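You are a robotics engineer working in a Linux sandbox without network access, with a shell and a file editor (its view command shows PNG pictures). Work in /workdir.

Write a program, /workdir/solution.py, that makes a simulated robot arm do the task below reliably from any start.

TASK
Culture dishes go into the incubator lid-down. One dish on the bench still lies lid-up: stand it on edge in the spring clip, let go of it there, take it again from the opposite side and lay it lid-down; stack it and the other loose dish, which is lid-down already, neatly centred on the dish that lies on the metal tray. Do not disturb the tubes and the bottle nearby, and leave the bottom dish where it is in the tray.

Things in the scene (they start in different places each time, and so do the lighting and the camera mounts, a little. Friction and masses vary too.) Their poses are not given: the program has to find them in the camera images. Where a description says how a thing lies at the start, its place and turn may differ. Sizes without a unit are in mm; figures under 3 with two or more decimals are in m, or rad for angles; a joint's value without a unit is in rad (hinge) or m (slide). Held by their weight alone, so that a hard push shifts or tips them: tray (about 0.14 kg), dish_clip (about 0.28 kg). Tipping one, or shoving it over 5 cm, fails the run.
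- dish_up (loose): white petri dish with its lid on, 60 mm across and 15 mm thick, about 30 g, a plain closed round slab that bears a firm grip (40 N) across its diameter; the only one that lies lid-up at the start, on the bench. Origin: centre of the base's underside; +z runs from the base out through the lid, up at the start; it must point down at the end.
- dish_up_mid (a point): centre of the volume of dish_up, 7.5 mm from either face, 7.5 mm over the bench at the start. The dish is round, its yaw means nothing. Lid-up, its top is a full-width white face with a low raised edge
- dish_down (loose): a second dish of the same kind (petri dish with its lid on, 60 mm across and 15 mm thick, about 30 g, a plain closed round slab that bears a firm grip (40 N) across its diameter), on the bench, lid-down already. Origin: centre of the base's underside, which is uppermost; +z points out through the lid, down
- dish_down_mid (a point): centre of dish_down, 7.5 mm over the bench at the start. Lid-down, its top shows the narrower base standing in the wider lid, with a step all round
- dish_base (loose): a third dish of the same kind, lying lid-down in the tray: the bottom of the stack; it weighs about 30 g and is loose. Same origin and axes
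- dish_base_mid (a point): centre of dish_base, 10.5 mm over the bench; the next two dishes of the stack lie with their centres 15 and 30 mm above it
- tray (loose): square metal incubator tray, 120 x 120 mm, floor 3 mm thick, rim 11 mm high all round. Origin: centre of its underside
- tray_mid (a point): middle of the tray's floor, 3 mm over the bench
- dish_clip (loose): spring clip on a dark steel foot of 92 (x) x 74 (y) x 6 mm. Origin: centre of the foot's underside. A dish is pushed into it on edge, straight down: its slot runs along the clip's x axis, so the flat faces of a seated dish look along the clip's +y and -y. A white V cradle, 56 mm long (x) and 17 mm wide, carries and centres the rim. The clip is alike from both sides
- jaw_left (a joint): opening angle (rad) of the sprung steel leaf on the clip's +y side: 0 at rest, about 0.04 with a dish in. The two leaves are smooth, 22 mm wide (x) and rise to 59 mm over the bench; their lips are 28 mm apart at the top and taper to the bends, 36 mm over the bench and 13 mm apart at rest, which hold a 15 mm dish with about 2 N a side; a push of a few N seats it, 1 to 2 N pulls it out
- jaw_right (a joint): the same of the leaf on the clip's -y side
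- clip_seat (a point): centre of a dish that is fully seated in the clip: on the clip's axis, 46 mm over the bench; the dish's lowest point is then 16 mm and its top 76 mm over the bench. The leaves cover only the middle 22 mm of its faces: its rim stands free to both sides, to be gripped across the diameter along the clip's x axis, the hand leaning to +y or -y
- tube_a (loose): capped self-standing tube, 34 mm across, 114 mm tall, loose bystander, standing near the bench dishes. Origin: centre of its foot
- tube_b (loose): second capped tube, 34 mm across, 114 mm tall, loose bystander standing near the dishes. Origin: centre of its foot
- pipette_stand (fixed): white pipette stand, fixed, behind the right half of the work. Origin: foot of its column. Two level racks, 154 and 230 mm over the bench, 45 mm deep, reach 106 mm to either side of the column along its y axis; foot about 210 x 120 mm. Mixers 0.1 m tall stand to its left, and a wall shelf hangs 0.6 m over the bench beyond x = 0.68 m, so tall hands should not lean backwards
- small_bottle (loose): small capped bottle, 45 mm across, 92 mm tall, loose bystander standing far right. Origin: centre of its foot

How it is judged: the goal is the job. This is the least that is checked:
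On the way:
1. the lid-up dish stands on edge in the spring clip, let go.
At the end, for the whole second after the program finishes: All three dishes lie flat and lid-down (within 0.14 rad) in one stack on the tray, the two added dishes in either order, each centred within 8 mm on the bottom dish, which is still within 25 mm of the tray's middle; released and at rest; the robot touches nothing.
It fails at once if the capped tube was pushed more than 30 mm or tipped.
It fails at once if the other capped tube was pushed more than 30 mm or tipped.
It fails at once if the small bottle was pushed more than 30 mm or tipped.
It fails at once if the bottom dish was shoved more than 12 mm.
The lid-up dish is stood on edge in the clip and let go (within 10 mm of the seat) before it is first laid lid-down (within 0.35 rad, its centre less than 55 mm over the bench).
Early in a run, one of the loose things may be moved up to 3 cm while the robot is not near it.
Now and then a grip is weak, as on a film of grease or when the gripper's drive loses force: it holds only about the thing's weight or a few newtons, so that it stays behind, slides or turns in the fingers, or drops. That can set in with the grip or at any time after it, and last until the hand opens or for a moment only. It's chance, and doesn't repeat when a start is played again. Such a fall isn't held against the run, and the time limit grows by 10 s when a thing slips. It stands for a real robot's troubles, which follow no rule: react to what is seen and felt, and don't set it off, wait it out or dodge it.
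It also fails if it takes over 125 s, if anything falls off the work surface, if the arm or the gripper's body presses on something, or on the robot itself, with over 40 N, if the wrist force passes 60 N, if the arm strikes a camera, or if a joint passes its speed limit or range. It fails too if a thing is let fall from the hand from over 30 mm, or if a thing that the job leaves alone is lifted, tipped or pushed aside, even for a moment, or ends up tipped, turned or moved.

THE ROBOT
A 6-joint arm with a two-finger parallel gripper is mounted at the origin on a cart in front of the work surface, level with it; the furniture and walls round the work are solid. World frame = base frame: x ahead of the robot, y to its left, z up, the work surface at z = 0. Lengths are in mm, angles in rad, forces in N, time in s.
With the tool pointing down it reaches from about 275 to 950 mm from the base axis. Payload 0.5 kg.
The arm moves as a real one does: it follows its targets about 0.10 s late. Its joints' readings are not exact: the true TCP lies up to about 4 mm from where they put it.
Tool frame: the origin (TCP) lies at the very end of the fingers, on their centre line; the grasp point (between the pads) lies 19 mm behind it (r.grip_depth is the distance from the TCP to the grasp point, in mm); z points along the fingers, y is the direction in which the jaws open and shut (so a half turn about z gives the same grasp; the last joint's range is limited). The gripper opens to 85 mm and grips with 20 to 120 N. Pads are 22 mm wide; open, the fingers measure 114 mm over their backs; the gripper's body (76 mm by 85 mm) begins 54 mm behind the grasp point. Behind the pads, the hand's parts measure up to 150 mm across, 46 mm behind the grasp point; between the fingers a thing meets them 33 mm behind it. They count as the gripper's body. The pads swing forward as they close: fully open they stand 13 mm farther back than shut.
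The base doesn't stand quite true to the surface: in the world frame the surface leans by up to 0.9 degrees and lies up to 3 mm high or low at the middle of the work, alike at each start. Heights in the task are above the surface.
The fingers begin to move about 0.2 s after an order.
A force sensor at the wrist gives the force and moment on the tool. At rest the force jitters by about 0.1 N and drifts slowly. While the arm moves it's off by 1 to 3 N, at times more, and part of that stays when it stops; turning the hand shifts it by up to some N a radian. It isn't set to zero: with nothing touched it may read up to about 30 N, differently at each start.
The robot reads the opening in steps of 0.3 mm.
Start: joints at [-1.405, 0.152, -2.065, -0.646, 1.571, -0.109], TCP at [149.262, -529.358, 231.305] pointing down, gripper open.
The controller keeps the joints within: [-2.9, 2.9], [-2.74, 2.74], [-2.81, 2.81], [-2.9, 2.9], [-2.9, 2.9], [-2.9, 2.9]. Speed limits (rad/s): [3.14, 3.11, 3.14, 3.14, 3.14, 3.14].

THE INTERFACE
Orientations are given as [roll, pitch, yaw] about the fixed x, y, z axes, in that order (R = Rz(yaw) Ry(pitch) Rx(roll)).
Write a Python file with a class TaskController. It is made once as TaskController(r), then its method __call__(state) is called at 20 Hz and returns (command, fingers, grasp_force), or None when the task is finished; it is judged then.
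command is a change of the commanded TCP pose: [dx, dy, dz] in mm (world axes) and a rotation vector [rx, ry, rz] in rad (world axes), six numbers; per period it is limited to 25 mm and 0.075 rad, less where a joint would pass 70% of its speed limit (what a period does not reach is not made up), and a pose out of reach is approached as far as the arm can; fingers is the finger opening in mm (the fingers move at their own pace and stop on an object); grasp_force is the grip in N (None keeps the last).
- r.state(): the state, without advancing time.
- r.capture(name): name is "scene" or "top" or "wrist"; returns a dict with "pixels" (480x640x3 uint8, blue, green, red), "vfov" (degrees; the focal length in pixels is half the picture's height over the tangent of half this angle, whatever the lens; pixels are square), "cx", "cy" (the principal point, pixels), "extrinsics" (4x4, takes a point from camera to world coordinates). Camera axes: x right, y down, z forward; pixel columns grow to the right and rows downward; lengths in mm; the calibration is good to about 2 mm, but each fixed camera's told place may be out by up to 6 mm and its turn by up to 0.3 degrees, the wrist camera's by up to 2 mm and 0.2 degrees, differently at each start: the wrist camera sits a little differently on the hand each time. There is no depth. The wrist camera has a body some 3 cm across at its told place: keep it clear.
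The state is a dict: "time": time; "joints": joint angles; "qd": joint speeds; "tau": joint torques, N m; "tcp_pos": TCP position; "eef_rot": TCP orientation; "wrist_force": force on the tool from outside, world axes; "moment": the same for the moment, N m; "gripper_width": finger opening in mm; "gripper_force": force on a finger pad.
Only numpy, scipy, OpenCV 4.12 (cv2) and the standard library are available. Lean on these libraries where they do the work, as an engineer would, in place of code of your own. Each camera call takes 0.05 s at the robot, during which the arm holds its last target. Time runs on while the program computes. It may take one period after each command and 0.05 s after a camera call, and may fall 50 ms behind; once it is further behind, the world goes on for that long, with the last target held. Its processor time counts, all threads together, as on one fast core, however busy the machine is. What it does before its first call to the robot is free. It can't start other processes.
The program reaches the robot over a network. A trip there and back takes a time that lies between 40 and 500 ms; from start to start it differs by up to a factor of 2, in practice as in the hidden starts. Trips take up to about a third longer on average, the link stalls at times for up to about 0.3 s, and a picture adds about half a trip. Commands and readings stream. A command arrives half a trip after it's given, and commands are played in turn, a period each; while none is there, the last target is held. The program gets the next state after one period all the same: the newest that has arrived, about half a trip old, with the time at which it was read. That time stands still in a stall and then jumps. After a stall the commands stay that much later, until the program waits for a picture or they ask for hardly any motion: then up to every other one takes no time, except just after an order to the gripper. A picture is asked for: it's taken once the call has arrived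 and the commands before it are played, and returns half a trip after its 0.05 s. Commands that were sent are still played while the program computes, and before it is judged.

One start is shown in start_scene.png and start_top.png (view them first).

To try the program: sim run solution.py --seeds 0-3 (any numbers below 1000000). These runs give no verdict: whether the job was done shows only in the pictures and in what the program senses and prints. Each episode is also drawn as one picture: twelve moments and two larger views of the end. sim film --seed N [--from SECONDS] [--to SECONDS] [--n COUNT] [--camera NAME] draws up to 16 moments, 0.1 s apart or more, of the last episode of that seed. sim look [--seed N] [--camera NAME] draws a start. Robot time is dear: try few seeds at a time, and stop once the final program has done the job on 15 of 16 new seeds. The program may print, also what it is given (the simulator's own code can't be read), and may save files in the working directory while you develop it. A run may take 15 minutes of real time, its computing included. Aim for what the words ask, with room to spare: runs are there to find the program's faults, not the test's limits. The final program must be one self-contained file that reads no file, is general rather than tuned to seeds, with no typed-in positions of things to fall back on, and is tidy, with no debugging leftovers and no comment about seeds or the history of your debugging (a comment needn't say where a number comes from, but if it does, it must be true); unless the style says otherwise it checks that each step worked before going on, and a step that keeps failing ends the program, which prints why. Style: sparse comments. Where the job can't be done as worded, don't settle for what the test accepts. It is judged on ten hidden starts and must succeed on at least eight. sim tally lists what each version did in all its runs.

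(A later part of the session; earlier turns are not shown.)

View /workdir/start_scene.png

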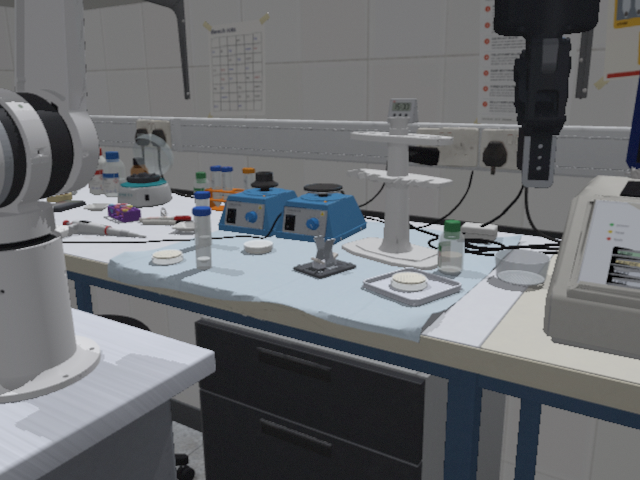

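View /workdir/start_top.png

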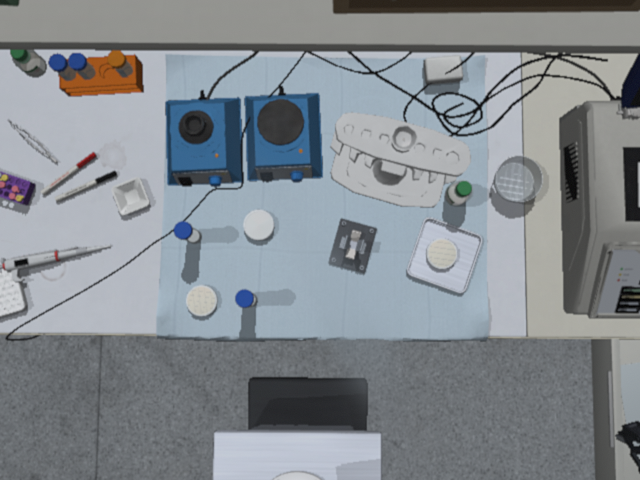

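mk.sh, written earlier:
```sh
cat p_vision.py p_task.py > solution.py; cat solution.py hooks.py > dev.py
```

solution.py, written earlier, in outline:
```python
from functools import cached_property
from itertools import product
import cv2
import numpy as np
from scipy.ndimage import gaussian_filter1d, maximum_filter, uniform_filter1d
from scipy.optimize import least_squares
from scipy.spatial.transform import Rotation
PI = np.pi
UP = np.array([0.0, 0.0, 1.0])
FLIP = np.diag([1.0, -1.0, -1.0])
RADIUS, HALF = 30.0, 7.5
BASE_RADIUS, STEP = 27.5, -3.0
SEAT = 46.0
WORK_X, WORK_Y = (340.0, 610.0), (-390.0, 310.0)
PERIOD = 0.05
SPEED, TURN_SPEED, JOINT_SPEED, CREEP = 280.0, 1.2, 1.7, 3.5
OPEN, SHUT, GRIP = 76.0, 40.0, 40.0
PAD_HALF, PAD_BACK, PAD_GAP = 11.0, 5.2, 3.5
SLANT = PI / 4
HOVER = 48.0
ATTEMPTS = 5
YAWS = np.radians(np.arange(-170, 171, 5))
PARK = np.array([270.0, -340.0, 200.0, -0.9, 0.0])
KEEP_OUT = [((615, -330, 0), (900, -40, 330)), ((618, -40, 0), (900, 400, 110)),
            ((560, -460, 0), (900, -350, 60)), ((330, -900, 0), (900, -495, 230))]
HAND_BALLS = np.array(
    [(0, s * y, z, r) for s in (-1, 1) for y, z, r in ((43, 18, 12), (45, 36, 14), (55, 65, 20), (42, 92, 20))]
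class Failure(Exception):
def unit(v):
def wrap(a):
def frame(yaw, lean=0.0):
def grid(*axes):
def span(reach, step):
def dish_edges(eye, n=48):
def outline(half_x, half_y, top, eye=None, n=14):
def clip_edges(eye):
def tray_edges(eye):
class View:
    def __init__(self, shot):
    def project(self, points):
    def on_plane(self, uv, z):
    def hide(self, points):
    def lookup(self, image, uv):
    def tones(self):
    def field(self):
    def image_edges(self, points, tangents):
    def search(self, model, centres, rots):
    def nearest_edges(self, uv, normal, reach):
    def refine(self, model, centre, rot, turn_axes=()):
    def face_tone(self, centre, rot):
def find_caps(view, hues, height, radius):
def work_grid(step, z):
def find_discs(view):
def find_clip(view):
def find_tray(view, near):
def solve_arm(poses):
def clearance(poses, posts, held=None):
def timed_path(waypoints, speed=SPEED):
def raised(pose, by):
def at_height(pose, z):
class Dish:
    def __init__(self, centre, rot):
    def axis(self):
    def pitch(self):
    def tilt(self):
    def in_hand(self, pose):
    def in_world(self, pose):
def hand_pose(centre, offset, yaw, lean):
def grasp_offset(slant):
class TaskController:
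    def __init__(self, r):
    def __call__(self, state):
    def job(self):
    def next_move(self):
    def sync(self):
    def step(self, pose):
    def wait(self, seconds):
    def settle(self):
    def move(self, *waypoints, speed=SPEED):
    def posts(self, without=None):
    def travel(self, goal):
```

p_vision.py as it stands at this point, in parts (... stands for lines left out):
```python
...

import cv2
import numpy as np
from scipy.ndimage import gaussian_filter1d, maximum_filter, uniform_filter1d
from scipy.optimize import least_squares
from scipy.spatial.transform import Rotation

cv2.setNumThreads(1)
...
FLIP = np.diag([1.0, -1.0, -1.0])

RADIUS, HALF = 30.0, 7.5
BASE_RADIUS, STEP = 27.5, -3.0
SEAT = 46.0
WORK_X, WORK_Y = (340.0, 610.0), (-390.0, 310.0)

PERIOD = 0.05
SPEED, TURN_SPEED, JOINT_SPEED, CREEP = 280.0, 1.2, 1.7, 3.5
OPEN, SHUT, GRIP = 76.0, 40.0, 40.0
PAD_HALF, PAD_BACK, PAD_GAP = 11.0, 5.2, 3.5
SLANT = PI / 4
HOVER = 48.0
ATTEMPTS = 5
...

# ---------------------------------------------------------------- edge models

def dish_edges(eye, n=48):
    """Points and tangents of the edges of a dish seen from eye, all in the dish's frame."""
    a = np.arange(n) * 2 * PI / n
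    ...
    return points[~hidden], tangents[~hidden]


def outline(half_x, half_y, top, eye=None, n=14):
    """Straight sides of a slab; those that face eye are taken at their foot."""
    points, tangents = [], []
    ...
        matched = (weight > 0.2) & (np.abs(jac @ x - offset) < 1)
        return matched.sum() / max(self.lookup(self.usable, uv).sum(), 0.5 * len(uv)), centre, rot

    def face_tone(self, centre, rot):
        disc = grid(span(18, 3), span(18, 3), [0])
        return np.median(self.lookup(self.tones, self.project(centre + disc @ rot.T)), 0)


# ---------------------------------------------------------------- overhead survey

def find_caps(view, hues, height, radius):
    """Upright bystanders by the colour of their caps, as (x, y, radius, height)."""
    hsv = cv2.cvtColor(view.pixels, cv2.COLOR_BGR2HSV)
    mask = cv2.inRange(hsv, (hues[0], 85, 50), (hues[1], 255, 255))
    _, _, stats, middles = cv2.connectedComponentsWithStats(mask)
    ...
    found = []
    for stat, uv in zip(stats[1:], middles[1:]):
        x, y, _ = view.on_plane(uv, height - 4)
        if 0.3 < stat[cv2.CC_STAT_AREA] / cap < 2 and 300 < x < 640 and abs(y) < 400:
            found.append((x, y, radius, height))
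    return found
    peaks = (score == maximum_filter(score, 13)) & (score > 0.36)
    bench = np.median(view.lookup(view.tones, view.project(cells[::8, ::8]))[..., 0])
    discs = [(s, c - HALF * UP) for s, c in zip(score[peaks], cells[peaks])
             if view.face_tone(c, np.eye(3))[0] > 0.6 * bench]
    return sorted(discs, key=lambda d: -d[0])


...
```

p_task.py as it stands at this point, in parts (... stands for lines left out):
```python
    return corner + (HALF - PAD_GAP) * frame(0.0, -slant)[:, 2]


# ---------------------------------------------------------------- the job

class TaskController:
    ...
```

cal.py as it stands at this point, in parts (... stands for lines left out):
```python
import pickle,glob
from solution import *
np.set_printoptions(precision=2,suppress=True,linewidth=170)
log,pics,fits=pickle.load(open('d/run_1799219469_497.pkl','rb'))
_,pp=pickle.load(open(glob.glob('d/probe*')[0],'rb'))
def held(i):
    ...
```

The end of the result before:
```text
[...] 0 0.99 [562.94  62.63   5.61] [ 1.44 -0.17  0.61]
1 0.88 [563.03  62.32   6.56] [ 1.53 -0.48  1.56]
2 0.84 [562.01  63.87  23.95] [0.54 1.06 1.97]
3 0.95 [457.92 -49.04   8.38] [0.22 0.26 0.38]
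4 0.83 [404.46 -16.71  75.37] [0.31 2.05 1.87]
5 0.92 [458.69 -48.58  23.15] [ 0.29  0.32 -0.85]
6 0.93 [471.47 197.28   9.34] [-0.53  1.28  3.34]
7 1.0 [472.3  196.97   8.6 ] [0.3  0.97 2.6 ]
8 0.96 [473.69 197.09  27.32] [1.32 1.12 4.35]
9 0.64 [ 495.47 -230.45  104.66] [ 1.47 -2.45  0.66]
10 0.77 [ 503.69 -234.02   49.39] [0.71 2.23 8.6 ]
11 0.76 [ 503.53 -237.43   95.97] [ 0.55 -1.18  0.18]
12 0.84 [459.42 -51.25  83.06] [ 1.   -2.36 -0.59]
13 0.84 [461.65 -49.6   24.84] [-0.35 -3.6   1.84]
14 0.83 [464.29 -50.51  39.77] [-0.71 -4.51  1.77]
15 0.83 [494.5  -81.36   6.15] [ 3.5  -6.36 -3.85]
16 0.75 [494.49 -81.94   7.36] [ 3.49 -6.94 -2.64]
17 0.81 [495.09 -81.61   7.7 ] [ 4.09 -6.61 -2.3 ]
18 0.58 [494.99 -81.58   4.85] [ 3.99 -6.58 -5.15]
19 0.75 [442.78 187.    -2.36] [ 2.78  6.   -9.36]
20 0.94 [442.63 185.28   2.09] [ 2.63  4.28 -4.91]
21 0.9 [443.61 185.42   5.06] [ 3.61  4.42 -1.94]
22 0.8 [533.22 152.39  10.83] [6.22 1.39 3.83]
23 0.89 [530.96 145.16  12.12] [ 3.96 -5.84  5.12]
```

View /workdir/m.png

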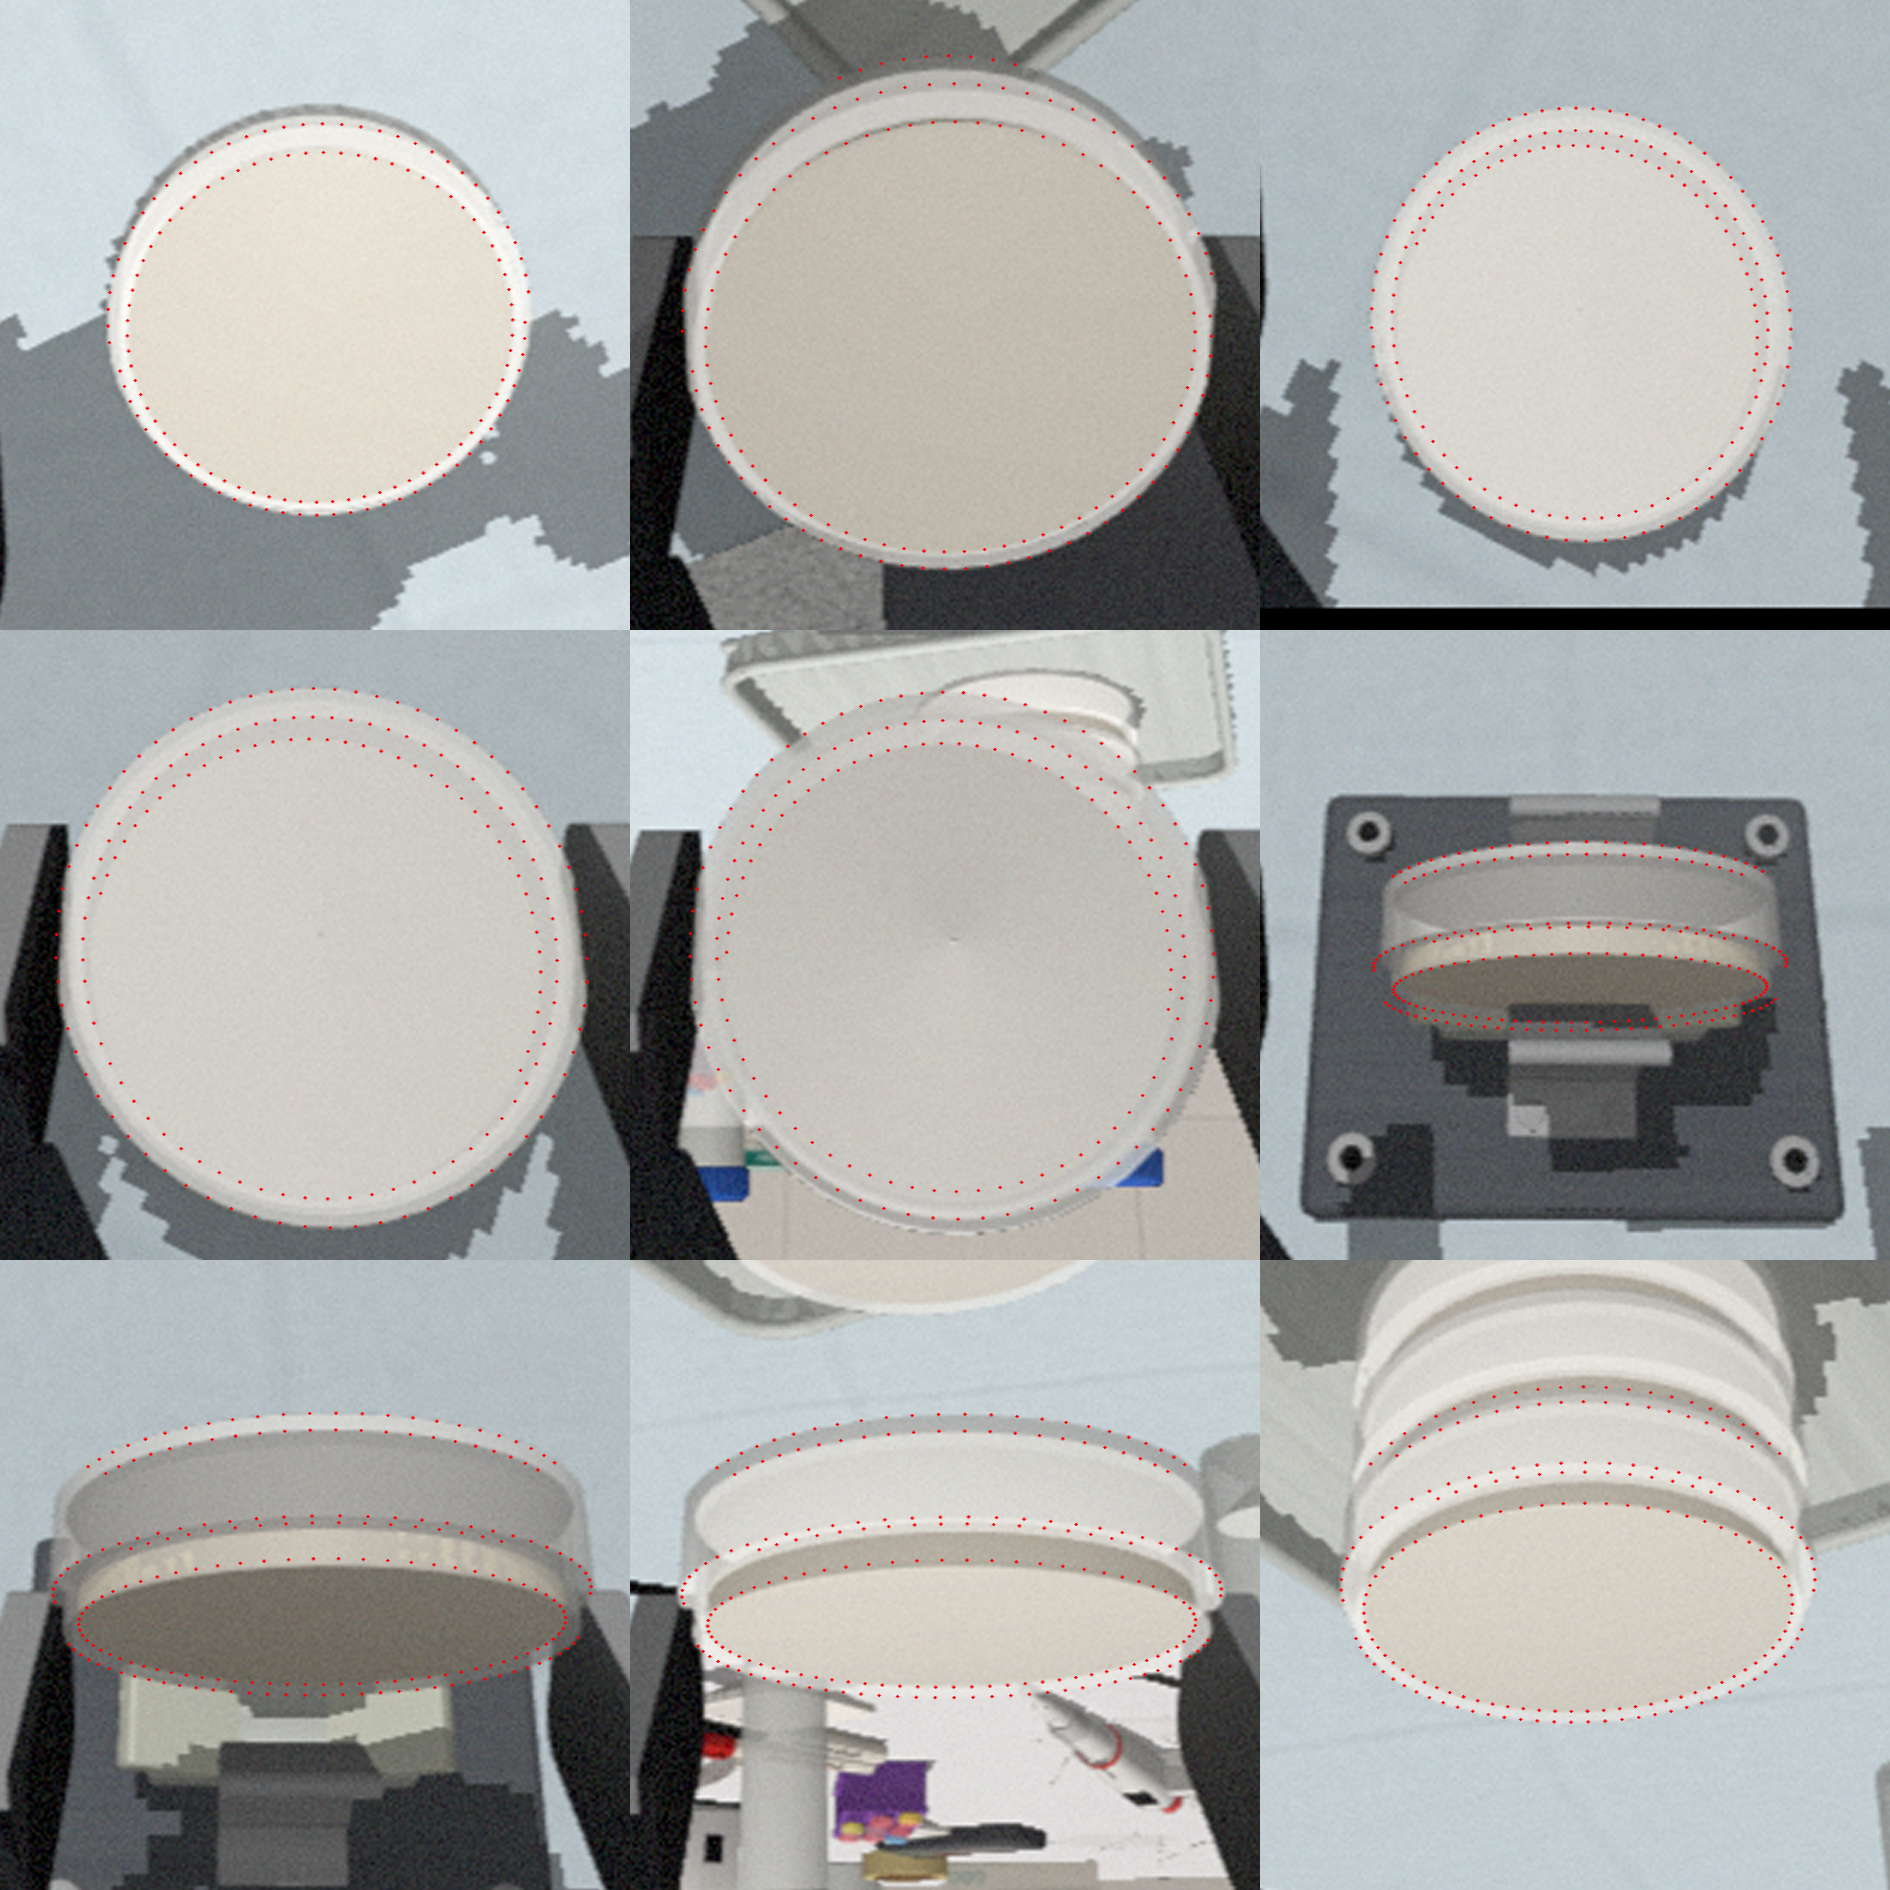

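```bash
cd /workdir; python3 - <<'E'
s=open('p_vision.py').read()
a=s.index("def dish_edges"); b=s.index("def outline")
s=s[:a]+'''def dish_edges(eye, n=56):
    """Points and tangents of the edges of a dish seen from eye, all in the dish's frame."""
    ring = frame(np.arange(n) * 2 * PI / n)[:, :, 0]
    sight = unit(eye - RADIUS * ring)
    near, lid = (sight * ring).sum(1), sight[:, 2] > 0
    circles = (
        (29.4, 7.5, (lid & (near < 0.1)) | (near > 0.3)),  # top of the lid
        (29.9, -3.2, near > np.where(lid, 0.1, -0.15)),  # mouth of the lid
        (26.7, 5.2, sight[:, 2] > 0.5),  # wall of the base, through the lid
        (28.3, 6.0, ~lid & (near > 0.4)),
        (28.3, -7.5, ~lid & (near < -0.15)),
        (26.8, -6.7, ~lid),  # agar
        (26.8, -3.9, ~lid & (near > 0.6)),
        (26.5, -2.2, lid & (near < -0.15)),
    )
    points = np.vstack([ring[seen] * radius + height * UP for radius, height, seen in circles])
    return points, unit(np.cross(UP, points))


'''+s[b:]
s=s.replace("BASE_RADIUS, STEP = 27.5, -3.0\n","").replace("from scipy.ndimage import gaussian_filter1d, ","from scipy.ndimage import ").replace("from scipy.optimize import least_squares\n","")
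s=s.replace("11.0, 5.2, 3.5","11.0, 5.2, 4.5")
s=s.replace('''        return np.median(self.lookup(self.tones, self.project(centre + disc @ rot.T)), 0)
''','''        return np.median(self.lookup(self.tones, self.project(centre + disc @ rot.T)), 0)

    def agar_contrast(self, face, rot):
        """How much darker and yellower a dish's face is than its rim; about 0 for a lid."""
        ring = frame(np.arange(48) * PI / 24)[:, :, 0] @ rot.T
        inner, rim = (self.lookup(self.tones, self.project(face + r * ring)) for r in (22, 27.8))
        return np.median(((rim - inner) @ [1, -1, 0]) / rim[:, 0])
''')
s=s.replace("def find_caps(view, hues, height, radius):","def find_caps(view, hues, height, radius, least):").replace("if 0.3 < stat","if least < stat")
open('p_vision.py','w').write(s)

s=open('p_task.py').read()
s=s[:s.index("# ---------------------------------------------------------------- the job")]
s+='''def triangulate(eye_a, point_a, eye_b, point_b):
    """Height at which the sight lines through two estimates of one point meet."""
    a, b = unit(point_a - eye_a), unit(point_b - eye_b)
    if a @ b > np.cos(0.15):
        return point_b[2]
    along = np.linalg.lstsq(np.c_[a, -b], eye_b - eye_a, rcond=None)[0]
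    return eye_b[2] + along[1] * b[2]


def tilted(rot, angles):
    """rot, and rot tipped by each angle in eight directions."""
    axes = frame(np.arange(8) * PI / 4)[:, :, 0]
    return [rot] + [Rotation.from_rotvec(a * axis).as_matrix() @ rot for a in angles for axis in axes]


def fit(view, model, centre, rots, reach, heights=(-4, 0, 4), turn_axes=()):
    """Search round centre, along the sight line for the heights, then refine."""
    sight = centre - view.eye
    step = 1.7 * np.linalg.norm(sight) / view.focal
    cells = grid(span(reach, step), span(reach, step), heights)
    lift = sight / sight[2] if abs(unit(sight)[2]) > 0.8 and reach > 9 else UP
    _, centre, rot = view.search(model, centre + cells * [1, 1, 0] + cells[:, 2:] * lift, rots)
    return view.refine(model, centre, rot, turn_axes)


def see_lying(view, centre, reach, heights=(-4, 0, 4), tilts=()):
    """A dish that lies on either face near centre, or None."""
    axes = np.eye(3)[:2] if tilts else ()
    found = [fit(view, dish_edges, centre, tilted(rot, tilts), reach, heights, axes)
             for rot in (FLIP, np.eye(3))]
    _, centre, rot = found[0]
    lid_up = view.agar_contrast(centre - HALF * rot[:, 2], rot) < AGAR_CONTRAST
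    score, centre, rot = found[int(lid_up)]
    return Dish(centre, rot) if score > MATCH else None


# ---------------------------------------------------------------- the job

class TaskController:
    def __init__(self, r):
        self.r = r
        self.state = r.state()
        self.sync()
        self.opening = OPEN
        self.bench = 0.0
        self.bystanders, self.loose, self.spots, self.empty_spots = [], [], [], []
        self.clip = self.base = self.held = self.standing = self.last_seen = None
        self.stacked, self.top_offset = 0, np.zeros(3)
        self.been_in_clip = self.disturbed = False
        self.steps = self.job()

    def __call__(self, state):
        self.state = state
        command = next(self.steps, None)
        return None if command is None else (command, self.opening, GRIP)

    def job(self):
        for _ in range(ATTEMPTS):
            try:
                yield from self.withdraw()
                self.survey()
                for _ in range(8):
                    yield from self.advance()
                    if self.stacked == 2:
                        print(f"Stack finished after {self.state['time']:.0f} s.")
                        return
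            except Failure as why:
                print(f"At {self.state['time']:.0f} s: {why}.")
                self.disturbed = self.base is not None
        print("Giving up: the steps keep failing.")

    def advance(self):
        if self.standing is not None:
            ready = yield from self.take_from_clip()
        elif self.loose:
            ready = yield from self.take_loose()
        else:
            yield from self.seek()
            return
        if not (ready and (yield from self.put_on_stack())):
            yield from self.put_in_clip()

    # ---- motion

    def measured(self):
        rot = Rotation.from_euler("xyz", self.state["eef_rot"]).as_matrix() @ FLIP
        angles = np.arctan2(-rot[0, 1], rot[1, 1]), np.arctan2(-rot[2, 0], rot[2, 2])
        return np.r_[self.state["tcp_pos"], angles], rot

    def sync(self):
        self.pose, self.rot = self.measured()

    def step(self, pose):
        rot = frame(*pose[3:])
        command = np.r_[pose[:3] - self.pose[:3], Rotation.from_matrix(rot @ self.rot.T).as_rotvec()]
        self.pose, self.rot = pose, rot
        yield command
        if self.held is not None:
            self.last_seen = self.state["tcp_pos"]
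            if self.state["gripper_width"] < SHUT + 4:
                self.held = None
                raise Failure("the dish slipped out of the fingers")

    def wait(self, seconds):
        for _ in range(round(seconds / PERIOD)):
            yield from self.step(self.pose)

    def settle(self):
        for _ in range(30):
            yield from self.step(self.pose)
            near = np.linalg.norm(self.state["tcp_pos"] - self.pose[:3]) < 1.5
            if near and np.abs(self.state["qd"]).max() < 0.01:
                return

    def move(self, *waypoints, speed=SPEED):
        for pose in timed_path([self.pose, *waypoints], speed):
            yield from self.step(pose)

    def posts(self, without=None):
        """Everything loose as upright cylinders, but for what stands at the point without."""
        posts = [(*c[:2], RADIUS, c[2] + HALF) for c in [self.top(), *(d.centre for d in self.loose)]]
        posts.append((*self.clip[0][:2], RADIUS, 59 if self.standing is None else SEAT + RADIUS))
        if without is not None:
            posts = [p for p in posts if np.hypot(*(without[:2] - p[:2])) > 20]
        return posts + self.bystanders

    def top(self):
        return self.base + self.top_offset + 2 * HALF * self.stacked * UP

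    def travel(self, goal):
        """Go to goal by the lowest path that is clear."""
        posts = self.posts()
        wanted = min(25, clearance(np.array([self.pose, goal]), posts, self.held).min() - 1)
        options = []
        for z in (0, 100, 125, 150, 180, 220):
            via = [at_height(self.pose, z), at_height(goal, z), goal]
            gap = clearance(timed_path([self.pose, *via])[::2], posts, self.held).min()
            options.append((gap, via))
            if gap >= wanted:
                break
        gap, via = max(options, key=lambda o: o[0])
        if gap < min(wanted, 0) - 3:
            raise Failure("there is no clear path")
        yield from self.move(*via)

    def room(self, poses, centre):
        """Clearance of each pose and of the way down to it, for work on the thing at centre."""
        poses, posts = np.array(poses), self.posts(without=centre)
        return np.min([clearance(raised(poses, z), posts) for z in (0, 25, 50, 90)], 0)

    def choose(self, poses, room, cost=0):
        """The pose with most room; among roomy ones, the one with least turning."""
        turn = np.abs(np.array(poses)[:, 3] - self.pose[3])
        k = (np.minimum(room, 30) - 3 * turn - cost).argmax()
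        if room[k] < -8:
            raise Failure("there is no room for the hand")
        return poses[k]

    def feel_down(self, start, end):
        """Come down to start, then creep on to the height end or to a contact; True on contact."""
        yield from self.move(raised(start, 16), speed=120)
        yield from self.settle()
        rest = self.state["wrist_force"][2]
        for pose in timed_path([self.pose, start], 22):
            yield from self.step(pose)
            if self.state["wrist_force"][2] - rest > 9:
                yield from self.step(raised(self.pose, self.state["tcp_pos"][2] + 1 - self.pose[2]))
                yield from self.move(raised(self.pose, 30), speed=120)
                raise Failure("something is in the way of the hand")
        for _ in range(200):
            if self.state["wrist_force"][2] - rest > TOUCH:
                yield from self.step(raised(self.pose, self.state["tcp_pos"][2] - self.pose[2]))
                yield from self.wait(0.15)
                return True
            if self.state["tcp_pos"][2] < end + 0.8:
                break
            yield from self.step(raised(self.pose, -min(CREEP * PERIOD, self.pose[2] - end)))
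        return False

    def grip(self, dish):
        self.opening = SHUT
        closed = 0
        for _ in range(50):
            yield from self.step(self.pose)
            closed += self.state["gripper_width"] < 2 * RADIUS + 3
            if closed > 5:
                break
        self.last_seen = dish.centre
        if abs(self.state["gripper_width"] - 2 * RADIUS) > 5:
            raise Failure("the fingers missed the dish")
        if self.state["gripper_force"] < GRIP / 3:
            raise Failure("the grip is weak")
        self.held = dish.in_hand(self.measured()[0])

    def lift(self, height):
        """Lift the dish and see that it came along; if it slid, put it back."""
        start, before = self.pose, self.held
        yield from self.move(raised(start, height), speed=70)
        if self.see_held((yield from self.look())):
            goal = raised(start, (self.rot @ (before.centre - self.held.centre))[2])
            slack = 3 + RADIUS * abs(np.sin(self.held.pitch - before.pitch))
            yield from self.feel_down(raised(goal, min(slack, 12)), goal[2])
            yield from self.release()
            raise Failure("the dish slid in the fingers")

    def release(self):
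        self.held, self.opening = None, OPEN
        for _ in range(50):
            yield from self.step(self.pose)
            if self.state["gripper_width"] > 2 * RADIUS + 6:
                return
        raise Failure("the fingers do not open")

    def withdraw(self):
        """Empty the hand and leave the overhead camera a free view."""
        if self.base is None:
            return
        if self.held is not None:
            yield from self.put_on_bench()
        yield from self.release()
        yield from self.move(at_height(self.pose, 140))
        yield from self.travel(PARK)

    # ---- looking

    def look(self):
        yield from self.wait(0.3)
        view = View(self.r.capture("wrist"))
        self.state = self.r.state()
        pose, rot = self.measured()
        width = self.state["gripper_width"]
        back = np.interp(width, [0, 30, 60, 70, 85], [0, 0.6, PAD_BACK, 7.8, 13])
        for side in (-1, 1):
            finger = grid([-13, 13], [side * (width / 2 - 1), side * (width / 2 + 14)], [back - 1, 75])
            view.hide(pose[:3] + finger @ rot.T)
        return view

    def note_bystanders(self, view, least):
        for cap in find_caps(view, (105, 130), 114, 18, least) + find_caps(view, (50, 85), 92, 23, least):
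            self.bystanders = [b for b in self.bystanders if np.hypot(b[0] - cap[0], b[1] - cap[1]) > 40]
            self.bystanders.append(cap)

    def survey(self):
        view = View(self.r.capture("top"))
        self.note_bystanders(view, 0.3)
        score, *self.clip = find_clip(view)
        if score < 0.3:
            raise Failure("the clip is not in sight")
        others = np.array([p[:2] for p in [self.clip[0], *self.bystanders, *self.empty_spots]])
        discs = [c for c in find_discs(view) if np.linalg.norm(others - c[:2], axis=1).min() > 24]
        if self.base is None:
            discs = discs[:3]
            in_tray = [find_tray(view, c)[0] for c in discs]
            if len(discs) < 3 or max(in_tray) < 0.4:
                raise Failure("the dishes and the tray are not all in sight")
            self.base = discs.pop(np.argmax(in_tray)) + 3 * UP
            self.spots = discs
        discs = [c for c in discs if np.hypot(*(c - self.top())[:2]) > 18][: 2 - self.stacked]
        # The agar makes a lid-down dish darker than a lid; the wrist camera has the last word.
        shades = [view.face_tone(c)[0] / view.face_tone(self.top())[0] for c in discs]
        self.loose = [Dish(discs[k], FLIP if shades[k] < 1.04 else np.eye(3)) for k in np.argsort(shades)]
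        self.standing = None

    def see_clip(self, view):
        centre, rot = self.clip
        for reach, turn in ((9, 0.04), (40, 0.3)):
            rots = frame(span(turn, 0.03)) @ rot
            score, *found = fit(view, clip_edges, centre, rots, reach, (-3, 1), [UP])
            if score > 0.6:
                break
        if score < MATCH:
            raise Failure("the clip is not where it was")
        self.clip = found

    def see_held(self, view):
        """Measure the dish in the fingers; True if it has slid or turned."""
        pose, rot = self.measured()
        sight = unit(pose[:3] + rot @ self.held.centre - view.eye)
        basis = np.array([np.cross(rot[:, 1], sight), rot[:, 1], sight])

        def match(cells, turns):
            expected = self.held.in_world(pose)
            rots = rot @ frame(0.0, self.held.pitch + turns)
            _, centre, turn = view.search(dish_edges, expected.centre + cells @ basis, rots)
            score, centre, turn = view.refine(dish_edges, centre, turn, [rot[:, 1]])
            return score, Dish(centre, turn).in_hand(pose)

        score, seen = match(grid(span(2, 0.5), span(2.5, 0.5), span(3, 1.5)), np.zeros(1))
        if score < 0.6:
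            wide = match(grid(span(16, 0.8), seen.centre[1] + span(0.8, 0.8) - self.held.centre[1],
                              span(15, 3)), span(1.7, 0.08))
            if wide[0] > score + 0.08:
                score, seen = wide
        if score < MATCH:
            raise Failure("the dish cannot be made out in the fingers")
        shift = basis @ rot @ (seen.centre - self.held.centre)
        slipped = abs(shift[0]) > 2.5 or abs(shift[2]) > 6 or abs(wrap(seen.pitch - self.held.pitch)) > 0.13
        if slipped:
            self.held = seen
        else:
            self.held = Dish(self.held.centre + (shift * [1, 1, 0.6]) @ basis @ rot, self.held.rot)
        return slipped

    def see_stack(self, view):
        """Count the stack; a top dish that is off centre or lid-up counts as loose."""
        step = 2 * HALF
        heights = np.add.outer(np.arange(3) * step, [-2, 2]).ravel()
        dish = see_lying(view, self.top() + step * UP, 9, heights - (self.stacked + 1) * step)
        if dish is None:
            raise Failure("the top of the stack cannot be made out")
        offset = (dish.centre - self.base) * [1, 1, 0]
        self.stacked = int(np.clip(round((dish.centre[2] - self.base[2]) / step), 0, 2))
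        if self.stacked and (np.linalg.norm(offset) > CENTRED or dish.axis[2] > 0):
            print(f"The top dish lies badly, {np.linalg.norm(offset):.1f} mm off centre.")
            self.stacked -= 1
            self.loose.insert(0, dish)
        elif self.stacked == 1:
            self.top_offset = offset

    def see_standing(self, view):
        """The dish on edge in the clip, or None; one that is home is put at the seat's height."""
        self.see_clip(view)
        centre, rot = self.clip
        seat = centre + SEAT * UP
        faces = [rot @ frame(side * PI / 2, PI / 2) for side in (-1, 1)]
        if self.standing is not None:
            faces = [max(faces, key=lambda f: f[:, 2] @ self.standing.axis)]
        score, at, turn = fit(view, dish_edges, seat, faces, 3, span(4, 2))
        if score > 0.55 and np.linalg.norm(at - seat) < 6:
            return Dish(np.r_[at[:2], seat[2]], turn)
        leaning = [face @ frame(0.0, a) for face in faces for a in span(0.42, 0.07)]
        score, at, turn = fit(view, dish_edges, seat, leaning, 9, np.arange(0, 36, 3), [rot[:, 0]])
        return Dish(at, turn) if score > 0.5 else None

    def seek(self):
        """Look for a dish where the overhead camera cannot tell it: in the clip and on the stack."""
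        places = [(self.clip[0], self.seek_in_clip), (self.base, self.seek_on_stack)]
        for _, seek in sorted(places, key=lambda p: np.hypot(*(p[0] - self.last_seen)[:2])):
            yield from seek()
            if self.loose or self.standing is not None or self.stacked == 2:
                return
        raise Failure("a dish is missing")

    def seek_in_clip(self):
        poses = self.clip_poses(grasp_offset(SLANT), -SLANT)
        yield from self.travel(raised(self.choose(poses, self.room(poses, self.clip[0])), 65))
        self.standing = self.see_standing((yield from self.look()))

    def seek_on_stack(self):
        poses = [hand_pose(self.base + 85 * UP, [40, 0, 0], yaw, 0.0) for yaw in YAWS]
        yield from self.travel(self.choose(poses, self.room(poses, self.base)))
        self.see_stack((yield from self.look()))

    # ---- steps

    def needs_clip(self, dish):
        return dish.axis[2] > 0 or (self.stacked == 1 and not self.been_in_clip)

    def plan_grasp(self, dish):
        """Pose and slant for taking a lying dish; a tilted one is taken along its level diameter."""
        normal = dish.axis * np.sign(dish.axis[2])
        sides = [(yaw, 0.0) for yaw in YAWS]
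        if dish.tilt > LEVEL:
            downhill = np.arctan2(normal[1], normal[0])
            sides = [(downhill, dish.tilt), (wrap(downhill + PI), -dish.tilt)]
        slants = [-SLANT] if self.needs_clip(dish) else [0.0, -SLANT / 2]
        options = [(yaw, tilt + slant, slant) for yaw, tilt in sides for slant in slants]
        poses = [hand_pose(dish.centre, grasp_offset(slant), yaw, lean) for yaw, lean, slant in options]
        cost = np.array([30 * abs(slant) + 99 * (abs(lean) > MOST_LEAN) for _, lean, slant in options])
        pose = self.choose(poses, self.room(poses, dish.centre), cost)
        return pose, next(o[2] for o in options if o[:2] == tuple(pose[3:]))

    def take_loose(self):
        dish = self.loose[0]
        pose, _ = self.plan_grasp(dish)
        back = np.r_[frame(pose[3])[:, 0], 0, 0] * (70 - 40 * pose[4])
        stations = np.array([at_height(pose, 150) - share * back for share in (1, 0.6, 0.3, 0)])
        yield from self.travel(stations[np.minimum(clearance(stations, self.posts()), 15).argmax()])
        yield from self.settle()
        self.sync()
        far_view = yield from self.look()
        self.note_bystanders(View(self.r.capture("top")), 0.8)

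        propped = self.disturbed and min(np.hypot(*(dish.centre[:2] - p[:2]))
                                         for p in self.posts(without=dish.centre) + [self.base]) < 110
        if propped:
            far = see_lying(far_view, dish.centre, 14, np.arange(0, 42, 8), (0.2, 0.4))
        else:
            far = see_lying(far_view, dish.centre, 40)
        if far is None:
            self.empty_spots.append(dish.centre)
            raise Failure("no dish lies where one was seen from above")
        self.loose[0] = far
        pose, slant = self.plan_grasp(far)
        yield from self.travel(raised(pose, HOVER))

        view = yield from self.look()
        if propped:
            dish = see_lying(view, far.centre, 6, span(8, 4), (0.15, 0.3, 0.45))
        else:
            dish = see_lying(view, far.centre, 6, span(8, 4))
        if dish is None or dish.axis[2] * far.axis[2] < 0:
            raise Failure("the two looks at a dish disagree")
        z = np.median([dish.centre[2], triangulate(far_view.eye, far.centre, view.eye, dish.centre),
                       self.bench + HALF])
        dish.centre = view.on_plane(view.project(dish.centre), z)
        if not self.disturbed and z < 2 * HALF:
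            self.bench = z - HALF
        if propped:
            self.loose[0] = dish
            pose, slant = self.plan_grasp(dish)
            yield from self.travel(raised(pose, HOVER))
        else:
            pose = hand_pose(dish.centre, grasp_offset(slant), *pose[3:])

        # The pads swing forward as they close: feel that there is room for that below them.
        swing = PAD_SWING * np.cos(pose[4])
        yield from self.feel_down(raised(pose, 10 if propped else 1), pose[2] - swing)
        yield from self.move(raised(self.pose, swing))
        yield from self.grip(dish)
        del self.loose[0]
        yield from self.lift(18)
        return not self.needs_clip(dish)

    def clip_poses(self, offset, lean):
        centre, rot = self.clip
        yaw = np.arctan2(rot[1, 0], rot[0, 0])
        return [hand_pose(centre + SEAT * UP, offset, wrap(yaw + s * PI / 2), lean) for s in (-1, 1)]

    def put_in_clip(self):
        pose = None
        for _ in range(3):
            lean = wrap(PI - 2 * self.held.pitch) / 2
            if abs(lean) > MOST_LEAN:
                raise Failure("the dish has turned too far in the fingers")
            poses = self.clip_poses(self.held.centre, lean)
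            retake = self.room(self.clip_poses(grasp_offset(SLANT), -SLANT), self.clip[0])
            retake = retake if np.sin(lean + self.held.pitch) > 0 else retake[::-1]
            pose = self.choose(poses, np.minimum(self.room(poses, self.clip[0]), retake + 5))
            yield from self.travel(raised(pose, 62))
            view = yield from self.look()
            self.see_clip(view)
            if not self.see_held(view):
                break
        else:
            raise Failure("the dish keeps sliding in the fingers")
        pose = min(self.clip_poses(self.held.centre, lean), key=lambda p: abs(p[3] - pose[3]))
        yield from self.move(raised(pose, 54))
        yield from self.feel_down(raised(pose, 3.5), pose[2] - 3)
        self.standing = self.held.in_world(self.pose)
        yield from self.release()
        yield from self.move(raised(self.pose, HOVER + 10))

    def take_from_clip(self):
        """Take the dish by its base side; True if it had stood seated."""
        def grasp(dish):
            yaw = np.arctan2(dish.axis[1], dish.axis[0])
            return hand_pose(dish.centre, grasp_offset(SLANT), yaw, -SLANT - np.arcsin(dish.axis[2]))

        yield from self.travel(raised(grasp(self.standing), HOVER + 10))
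        dish = self.see_standing((yield from self.look()))
        if dish is None:
            raise Failure("the dish does not stand in the clip")
        seated = np.linalg.norm(dish.centre - self.clip[0] - SEAT * UP) < 6
        self.been_in_clip |= seated and self.stacked == 1
        pose = grasp(dish)
        yield from self.move(raised(pose, 35), pose, speed=80)
        yield from self.settle()
        yield from self.grip(dish)
        self.standing = None
        yield from self.lift(55)
        return seated

    def lay(self, pose, slack):
        """Let the dish down to pose, or as far as the pads allow, and let go."""
        corner = PAD_BACK * np.cos(pose[4]) - PAD_HALF * abs(np.sin(pose[4]))
        pose = raised(pose, max((frame(*pose[3:]) @ self.held.centre)[2] - HALF - corner, 0))
        yield from self.move(raised(pose, 28 + slack))
        yield from self.feel_down(raised(pose, slack), pose[2] - 4)
        yield from self.release()

    def put_on_stack(self):
        """False if the dish sits in the fingers so that it cannot be laid lid-down."""
        for _ in range(3):
            lean = wrap(PI - self.held.pitch)
            if abs(lean) > MOST_LEAN:
                return False
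            place = self.top() + 2 * HALF * UP
            poses = np.array([hand_pose(place, self.held.centre, yaw, lean) for yaw in YAWS])
            # Hover where the held dish does not hide the stack.
            aside = np.interp(lean, [0, 0.6, 0.75], [60, 45, 0]) * frame(YAWS)[:, :, 0]
            hovers = raised(poses, HOVER + 8) - np.pad(aside, ((0, 0), (0, 2)))
            hover = self.choose(hovers, np.minimum(self.room(poses, place), self.room(hovers, place)))
            yield from self.travel(hover)
            view = yield from self.look()
            if not self.see_held(view):
                break
        else:
            raise Failure("the dish keeps sliding in the fingers")
        for reach in (12, 42):
            score, top, _ = fit(view, dish_edges, self.top(), [FLIP], reach)
            if score > 0.6:
                break
        if score < MATCH or abs(top[2] - self.top()[2]) > 10:
            raise Failure("the stack is not where it was")
        self.base = self.base + top - self.top()
        pose = hand_pose(top - self.top_offset + 2 * HALF * UP, self.held.centre, *hover[3:])
        yield from self.lay(pose, 4)
        yield from self.move(raised(self.pose, 35), hover)
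        self.last_seen = top
        self.see_stack((yield from self.look()))
        return True

    def put_on_bench(self):
        spot = max(self.spots, key=lambda s: min(np.hypot(*(s[:2] - p[:2])) for p in self.posts()))
        level = -wrap(2 * self.held.pitch) / 2
        lean = np.clip(level, -SLANT, SLANT)
        place = np.r_[spot[:2], self.bench + HALF + RADIUS * abs(np.sin(level - lean))]
        poses = [hand_pose(place, self.held.centre, yaw, lean) for yaw in YAWS]
        pose = self.choose(poses, self.room(poses, place))
        yield from self.travel(raised(pose, HOVER))
        yield from self.lay(pose, 14)
'''
open('p_task.py','w').write(s)
s=open('p_vision.py').read()
s=s.replace("PAD_HALF, PAD_BACK, PAD_GAP = 11.0, 5.2, 4.5","TOUCH = 2.5\nPAD_HALF, PAD_BACK, PAD_SWING, PAD_GAP = 11.0, 5.2, 4.0, 4.5")
s=s.replace("SLANT = PI / 4","SLANT, MOST_LEAN, LEVEL = PI / 4, 1.05, 0.14\nMATCH, AGAR_CONTRAST, CENTRED = 0.4, 0.04, 4.5")
s=s.replace("def face_tone(self, centre, rot):","def face_tone(self, centre):").replace("centre + disc @ rot.T","centre + disc").replace("view.face_tone(c, np.eye(3))","view.face_tone(c)").replace("return sorted(discs, key=lambda d: -d[0])","return [c for _, c in sorted(discs, key=lambda d: -d[0])]")
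open('p_vision.py','w').write(s)
E
sh mk.sh; cat > t2.py <<'E'
from solution import *
import pickle,glob
np.set_printoptions(precision=2,suppress=True,linewidth=170)
log,pics,fits=pickle.load(open('d/run_1799219469_497.pkl','rb'))
_,pp=pickle.load(open(glob.glob('d/probe*')[0],'rb'))
for c,p in [(pics[1],[561.5,62.8,5]),(pics[3],[561.5,62.8,5]),(pics[6],[458.4,-48.9,24]),(pics[7],[472,196,6]),(pics[9],[472,196,6]),(pics[16],[465,-50,38]),(pp[5],[440,181,7]),(pp[6],[440,181,7]),(pp[6],[527,151,7]),(pp[8],[494,-80,7])]:
    v=View(c); f=[fit(v,dish_edges,np.array(p,float),[r],10) for r in (FLIP,np.eye(3))]
    print([(round(s,2),x) for s,x,_ in f],round(v.agar_contrast(f[0][1]+HALF*UP,FLIP),3))
class R:
    def __init__(s,c): s.c=c
    def state(s): return s.c['st']
    def capture(s,n): return s.c
for i in (4,5,10,11,14,15):
    c=pics[i];t=TaskController(R(c)); t.held=Dish(*c['held']); h=t.held.centre
    g=t.look()
    t.wait=lambda s:iter(())
    try: next(t.look())
    except StopIteration as e: v=e.value
    print(i,t.see_held(v),t.held.centre-h,t.held.pitch)
t=TaskController(R(pics[13])); t.clip=[np.array([501,-234.,-2]),np.eye(3)]; d=t.see_standing(View(pics[13])); print(d.centre,d.axis,t.clip[0])
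for f in sorted(glob.glob('d/start_*')):
    d=pickle.load(open(f,'rb')); c=d['top'];c['st']=d['st']; t=TaskController(R(c)); t.survey()
    print([(l.centre[:2],l.axis[2]) for l in t.loose],t.base,len(t.bystanders),len(find_caps(View(c),(105,130),114,18,.8)))
    for l in t.loose:
        p,s=t.plan_grasp(l); print('    ',p,s,t.room([p],l.centre))
    print('    clip',t.room(t.clip_poses(grasp_offset(-SLANT),SLANT),t.clip[0]),t.room(t.clip_poses(grasp_offset(SLANT),-SLANT),t.clip[0]))
E
python3 t2.py
```

```text
[(np.float64(0.99), array([562.85,  62.66,   5.26])), (np.float64(0.62), array([563.18,  62.49,   3.34]))] 0.118
[(np.float64(0.86), array([562.92,  62.35,   6.27])), (np.float64(0.54), array([563.2 ,  62.28,   4.77]))] 0.094
[(np.float64(0.92), array([458.65, -48.58,  22.89])), (np.float64(0.57), array([459.05, -48.54,  21.  ]))] 0.14
[(np.float64(0.69), array([470.2 , 199.58,   8.22])), (np.float64(0.93), array([471.56, 196.87,   6.89]))] -0.023
[(np.float64(0.61), array([470.85, 199.01,   7.38])), (np.float64(1.0), array([472.33, 196.71,   6.85]))] -0.024
[(np.float64(0.87), array([464.43, -50.12,  39.41])), (np.float64(0.6), array([464.42, -47.95,  36.38]))] 0.133
[(np.float64(0.94), array([442.62, 185.29,   1.67])), (np.float64(0.95), array([442.77, 185.27,   3.67]))] 0.107
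[(np.float64(0.89), array([443.65, 185.29,   4.55])), (np.float64(0.65), array([443.4, 185.8,   7.5]))] 0.126
[(np.float64(0.56), array([533.68, 151.71,   4.15])), (np.float64(0.8), array([534.37, 151.47,   8.06]))] -0.015
[(np.float64(0.8), array([495.22, -81.64,   7.2 ])), (np.float64(0.61), array([494.64, -81.43,  10.29]))] 0.133
4 False [-0.62  1.35  1.35] 3.141592653589793
5 False [-0.7   1.45  1.43] 3.141592653589793
10 False [1.06 1.5  1.27] 0.7853981633974483
11 False [1.2  1.64 2.05] 0.7853981633974483
14 False [2.53 1.5  0.25] 2.356194490192345
15 False [ 1.88  1.63 -0.03] 2.356194490192345
[ 502.89 -236.88   41.02] [-0.02 -1.    0.  ] [ 503.11 -235.98   -4.98]
[(array([559.,  69.]), np.float64(-1.0)), (array([475. , 220.5]), np.float64(1.0))] [454.  -42.   10.5] 5 2
     [571.11  70.06   3.91   0.09  -0.39] -0.39269908169872414 [24.48]
     [483.1  212.4    8.6   -0.79  -0.79] -0.7853981633974483 [28.69]
    clip [28.88 36.22] [46.   28.88]
[(array([433. , 211.5]), np.float64(-1.0)), (array([553., 126.]), np.float64(1.0))] [ 452.5 -112.5   10.5] 6 2
     [433.   211.5   -0.7    0.52   0.  ] 0.0 [29.01]
     [557.84 136.38   8.6    1.13  -0.79] -0.7853981633974483 [4.73]
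    clip [22.74 35.84] [59.58 22.74]
[(array([413.5, 220.5]), np.float64(-1.0)), (array([490. ,  91.5]), np.float64(1.0))] [ 511.  -226.5   10.5] 5 2
     [413.5  220.5   -0.7   -1.31   0.  ] 0.0 [18.41]
     [494.84 101.88   8.6    1.13  -0.79] -0.7853981633974483 [31.33]
    clip [35.68 28.54] [49.78 62.68]
[(array([526. ,  70.5]), np.float64(-1.0)), (array([499., 225.]), np.float64(1.0))] [ 499.  -220.5   10.5] 5 2
     [526.    70.5   -0.7   -2.09   0.  ] 0.0 [24.3]
     [501.96 213.94   8.6   -1.31  -0.79] -0.7853981633974483 [38.85]
    clip [45.78 38.76] [45.38 64.79]
[(array([442., 183.]), np.float64(-1.0)), (array([527.5, 151.5]), np.float64(1.0))] [491.5 -75.   10.5] 4 2
     [442.   183.    -0.7   -0.26   0.  ] 0.0 [13.17]
     [528.5  162.91   8.6    1.48  -0.79] -0.7853981633974483 [10.42]
    clip [0.52 6.07] [6.07 0.52]
[(array([491.5, 102. ]), np.float64(-1.0)), (array([446.5, 181.5]), np.float64(1.0))] [ 452.5 -205.5   10.5] 5 2
     [491.5  102.    -0.7   -1.57   0.  ] 0.0 [26.73]
     [445.5  170.09   8.6   -1.66  -0.79] -0.7853981633974483 [20.36]
    clip [37.87 23.75] [23.75 42.45]
[(array([505. , 151.5]), np.float64(-1.0)), (array([422.5, 160.5]), np.float64(1.0))] [ 422.5 -274.5   10.5] 5 2
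     [505.   151.5   -0.7    0.44   0.  ] 0.0 [21.12]
     [429.07 151.12   8.6   -0.96  -0.79] -0.7853981633974483 [17.88]
    clip [53.68 27.12] [27.12 60.  ]
[(array([412. , 205.5]), np.float64(-1.0)), (array([506.5, 147. ]), np.float64(1.0))] [ 433.  -117.    10.5] 5 2
     [412.   205.5   -0.7   -1.31   0.  ] 0.0 [42.54]
     [515.88 140.43   8.6   -0.61  -0.79] -0.7853981633974483 [26.35]
    clip [ 9.28 35.68] [ 51.65 -99.  ]
[(array([428.5, 210. ]), np.float64(-1.0)), (array([509.5, 171. ]), np.float64(1.0))] [ 425.5 -244.5   10.5] 5 2
     [428.5 210.   -0.7  -0.7   0. ] 0.0 [34.38]
     [516.07 161.62   8.6   -0.96  -0.79] -0.7853981633974483 [22.4]
    clip [36.6   0.42] [20.12 64.52]
[(array([568.,  87.]), np.float64(-1.0)), (array([490. , 157.5]), np.float64(1.0))] [475.  -55.5  10.5] 5 2
     [568.    87.    -0.7   -0.17   0.  ] 0.0 [6.]
     [488.01 168.78   8.6    1.75  -0.79] -0.7853981633974483 [24.06]
    clip [-4.51 31.65] [31.65 10.33]
```

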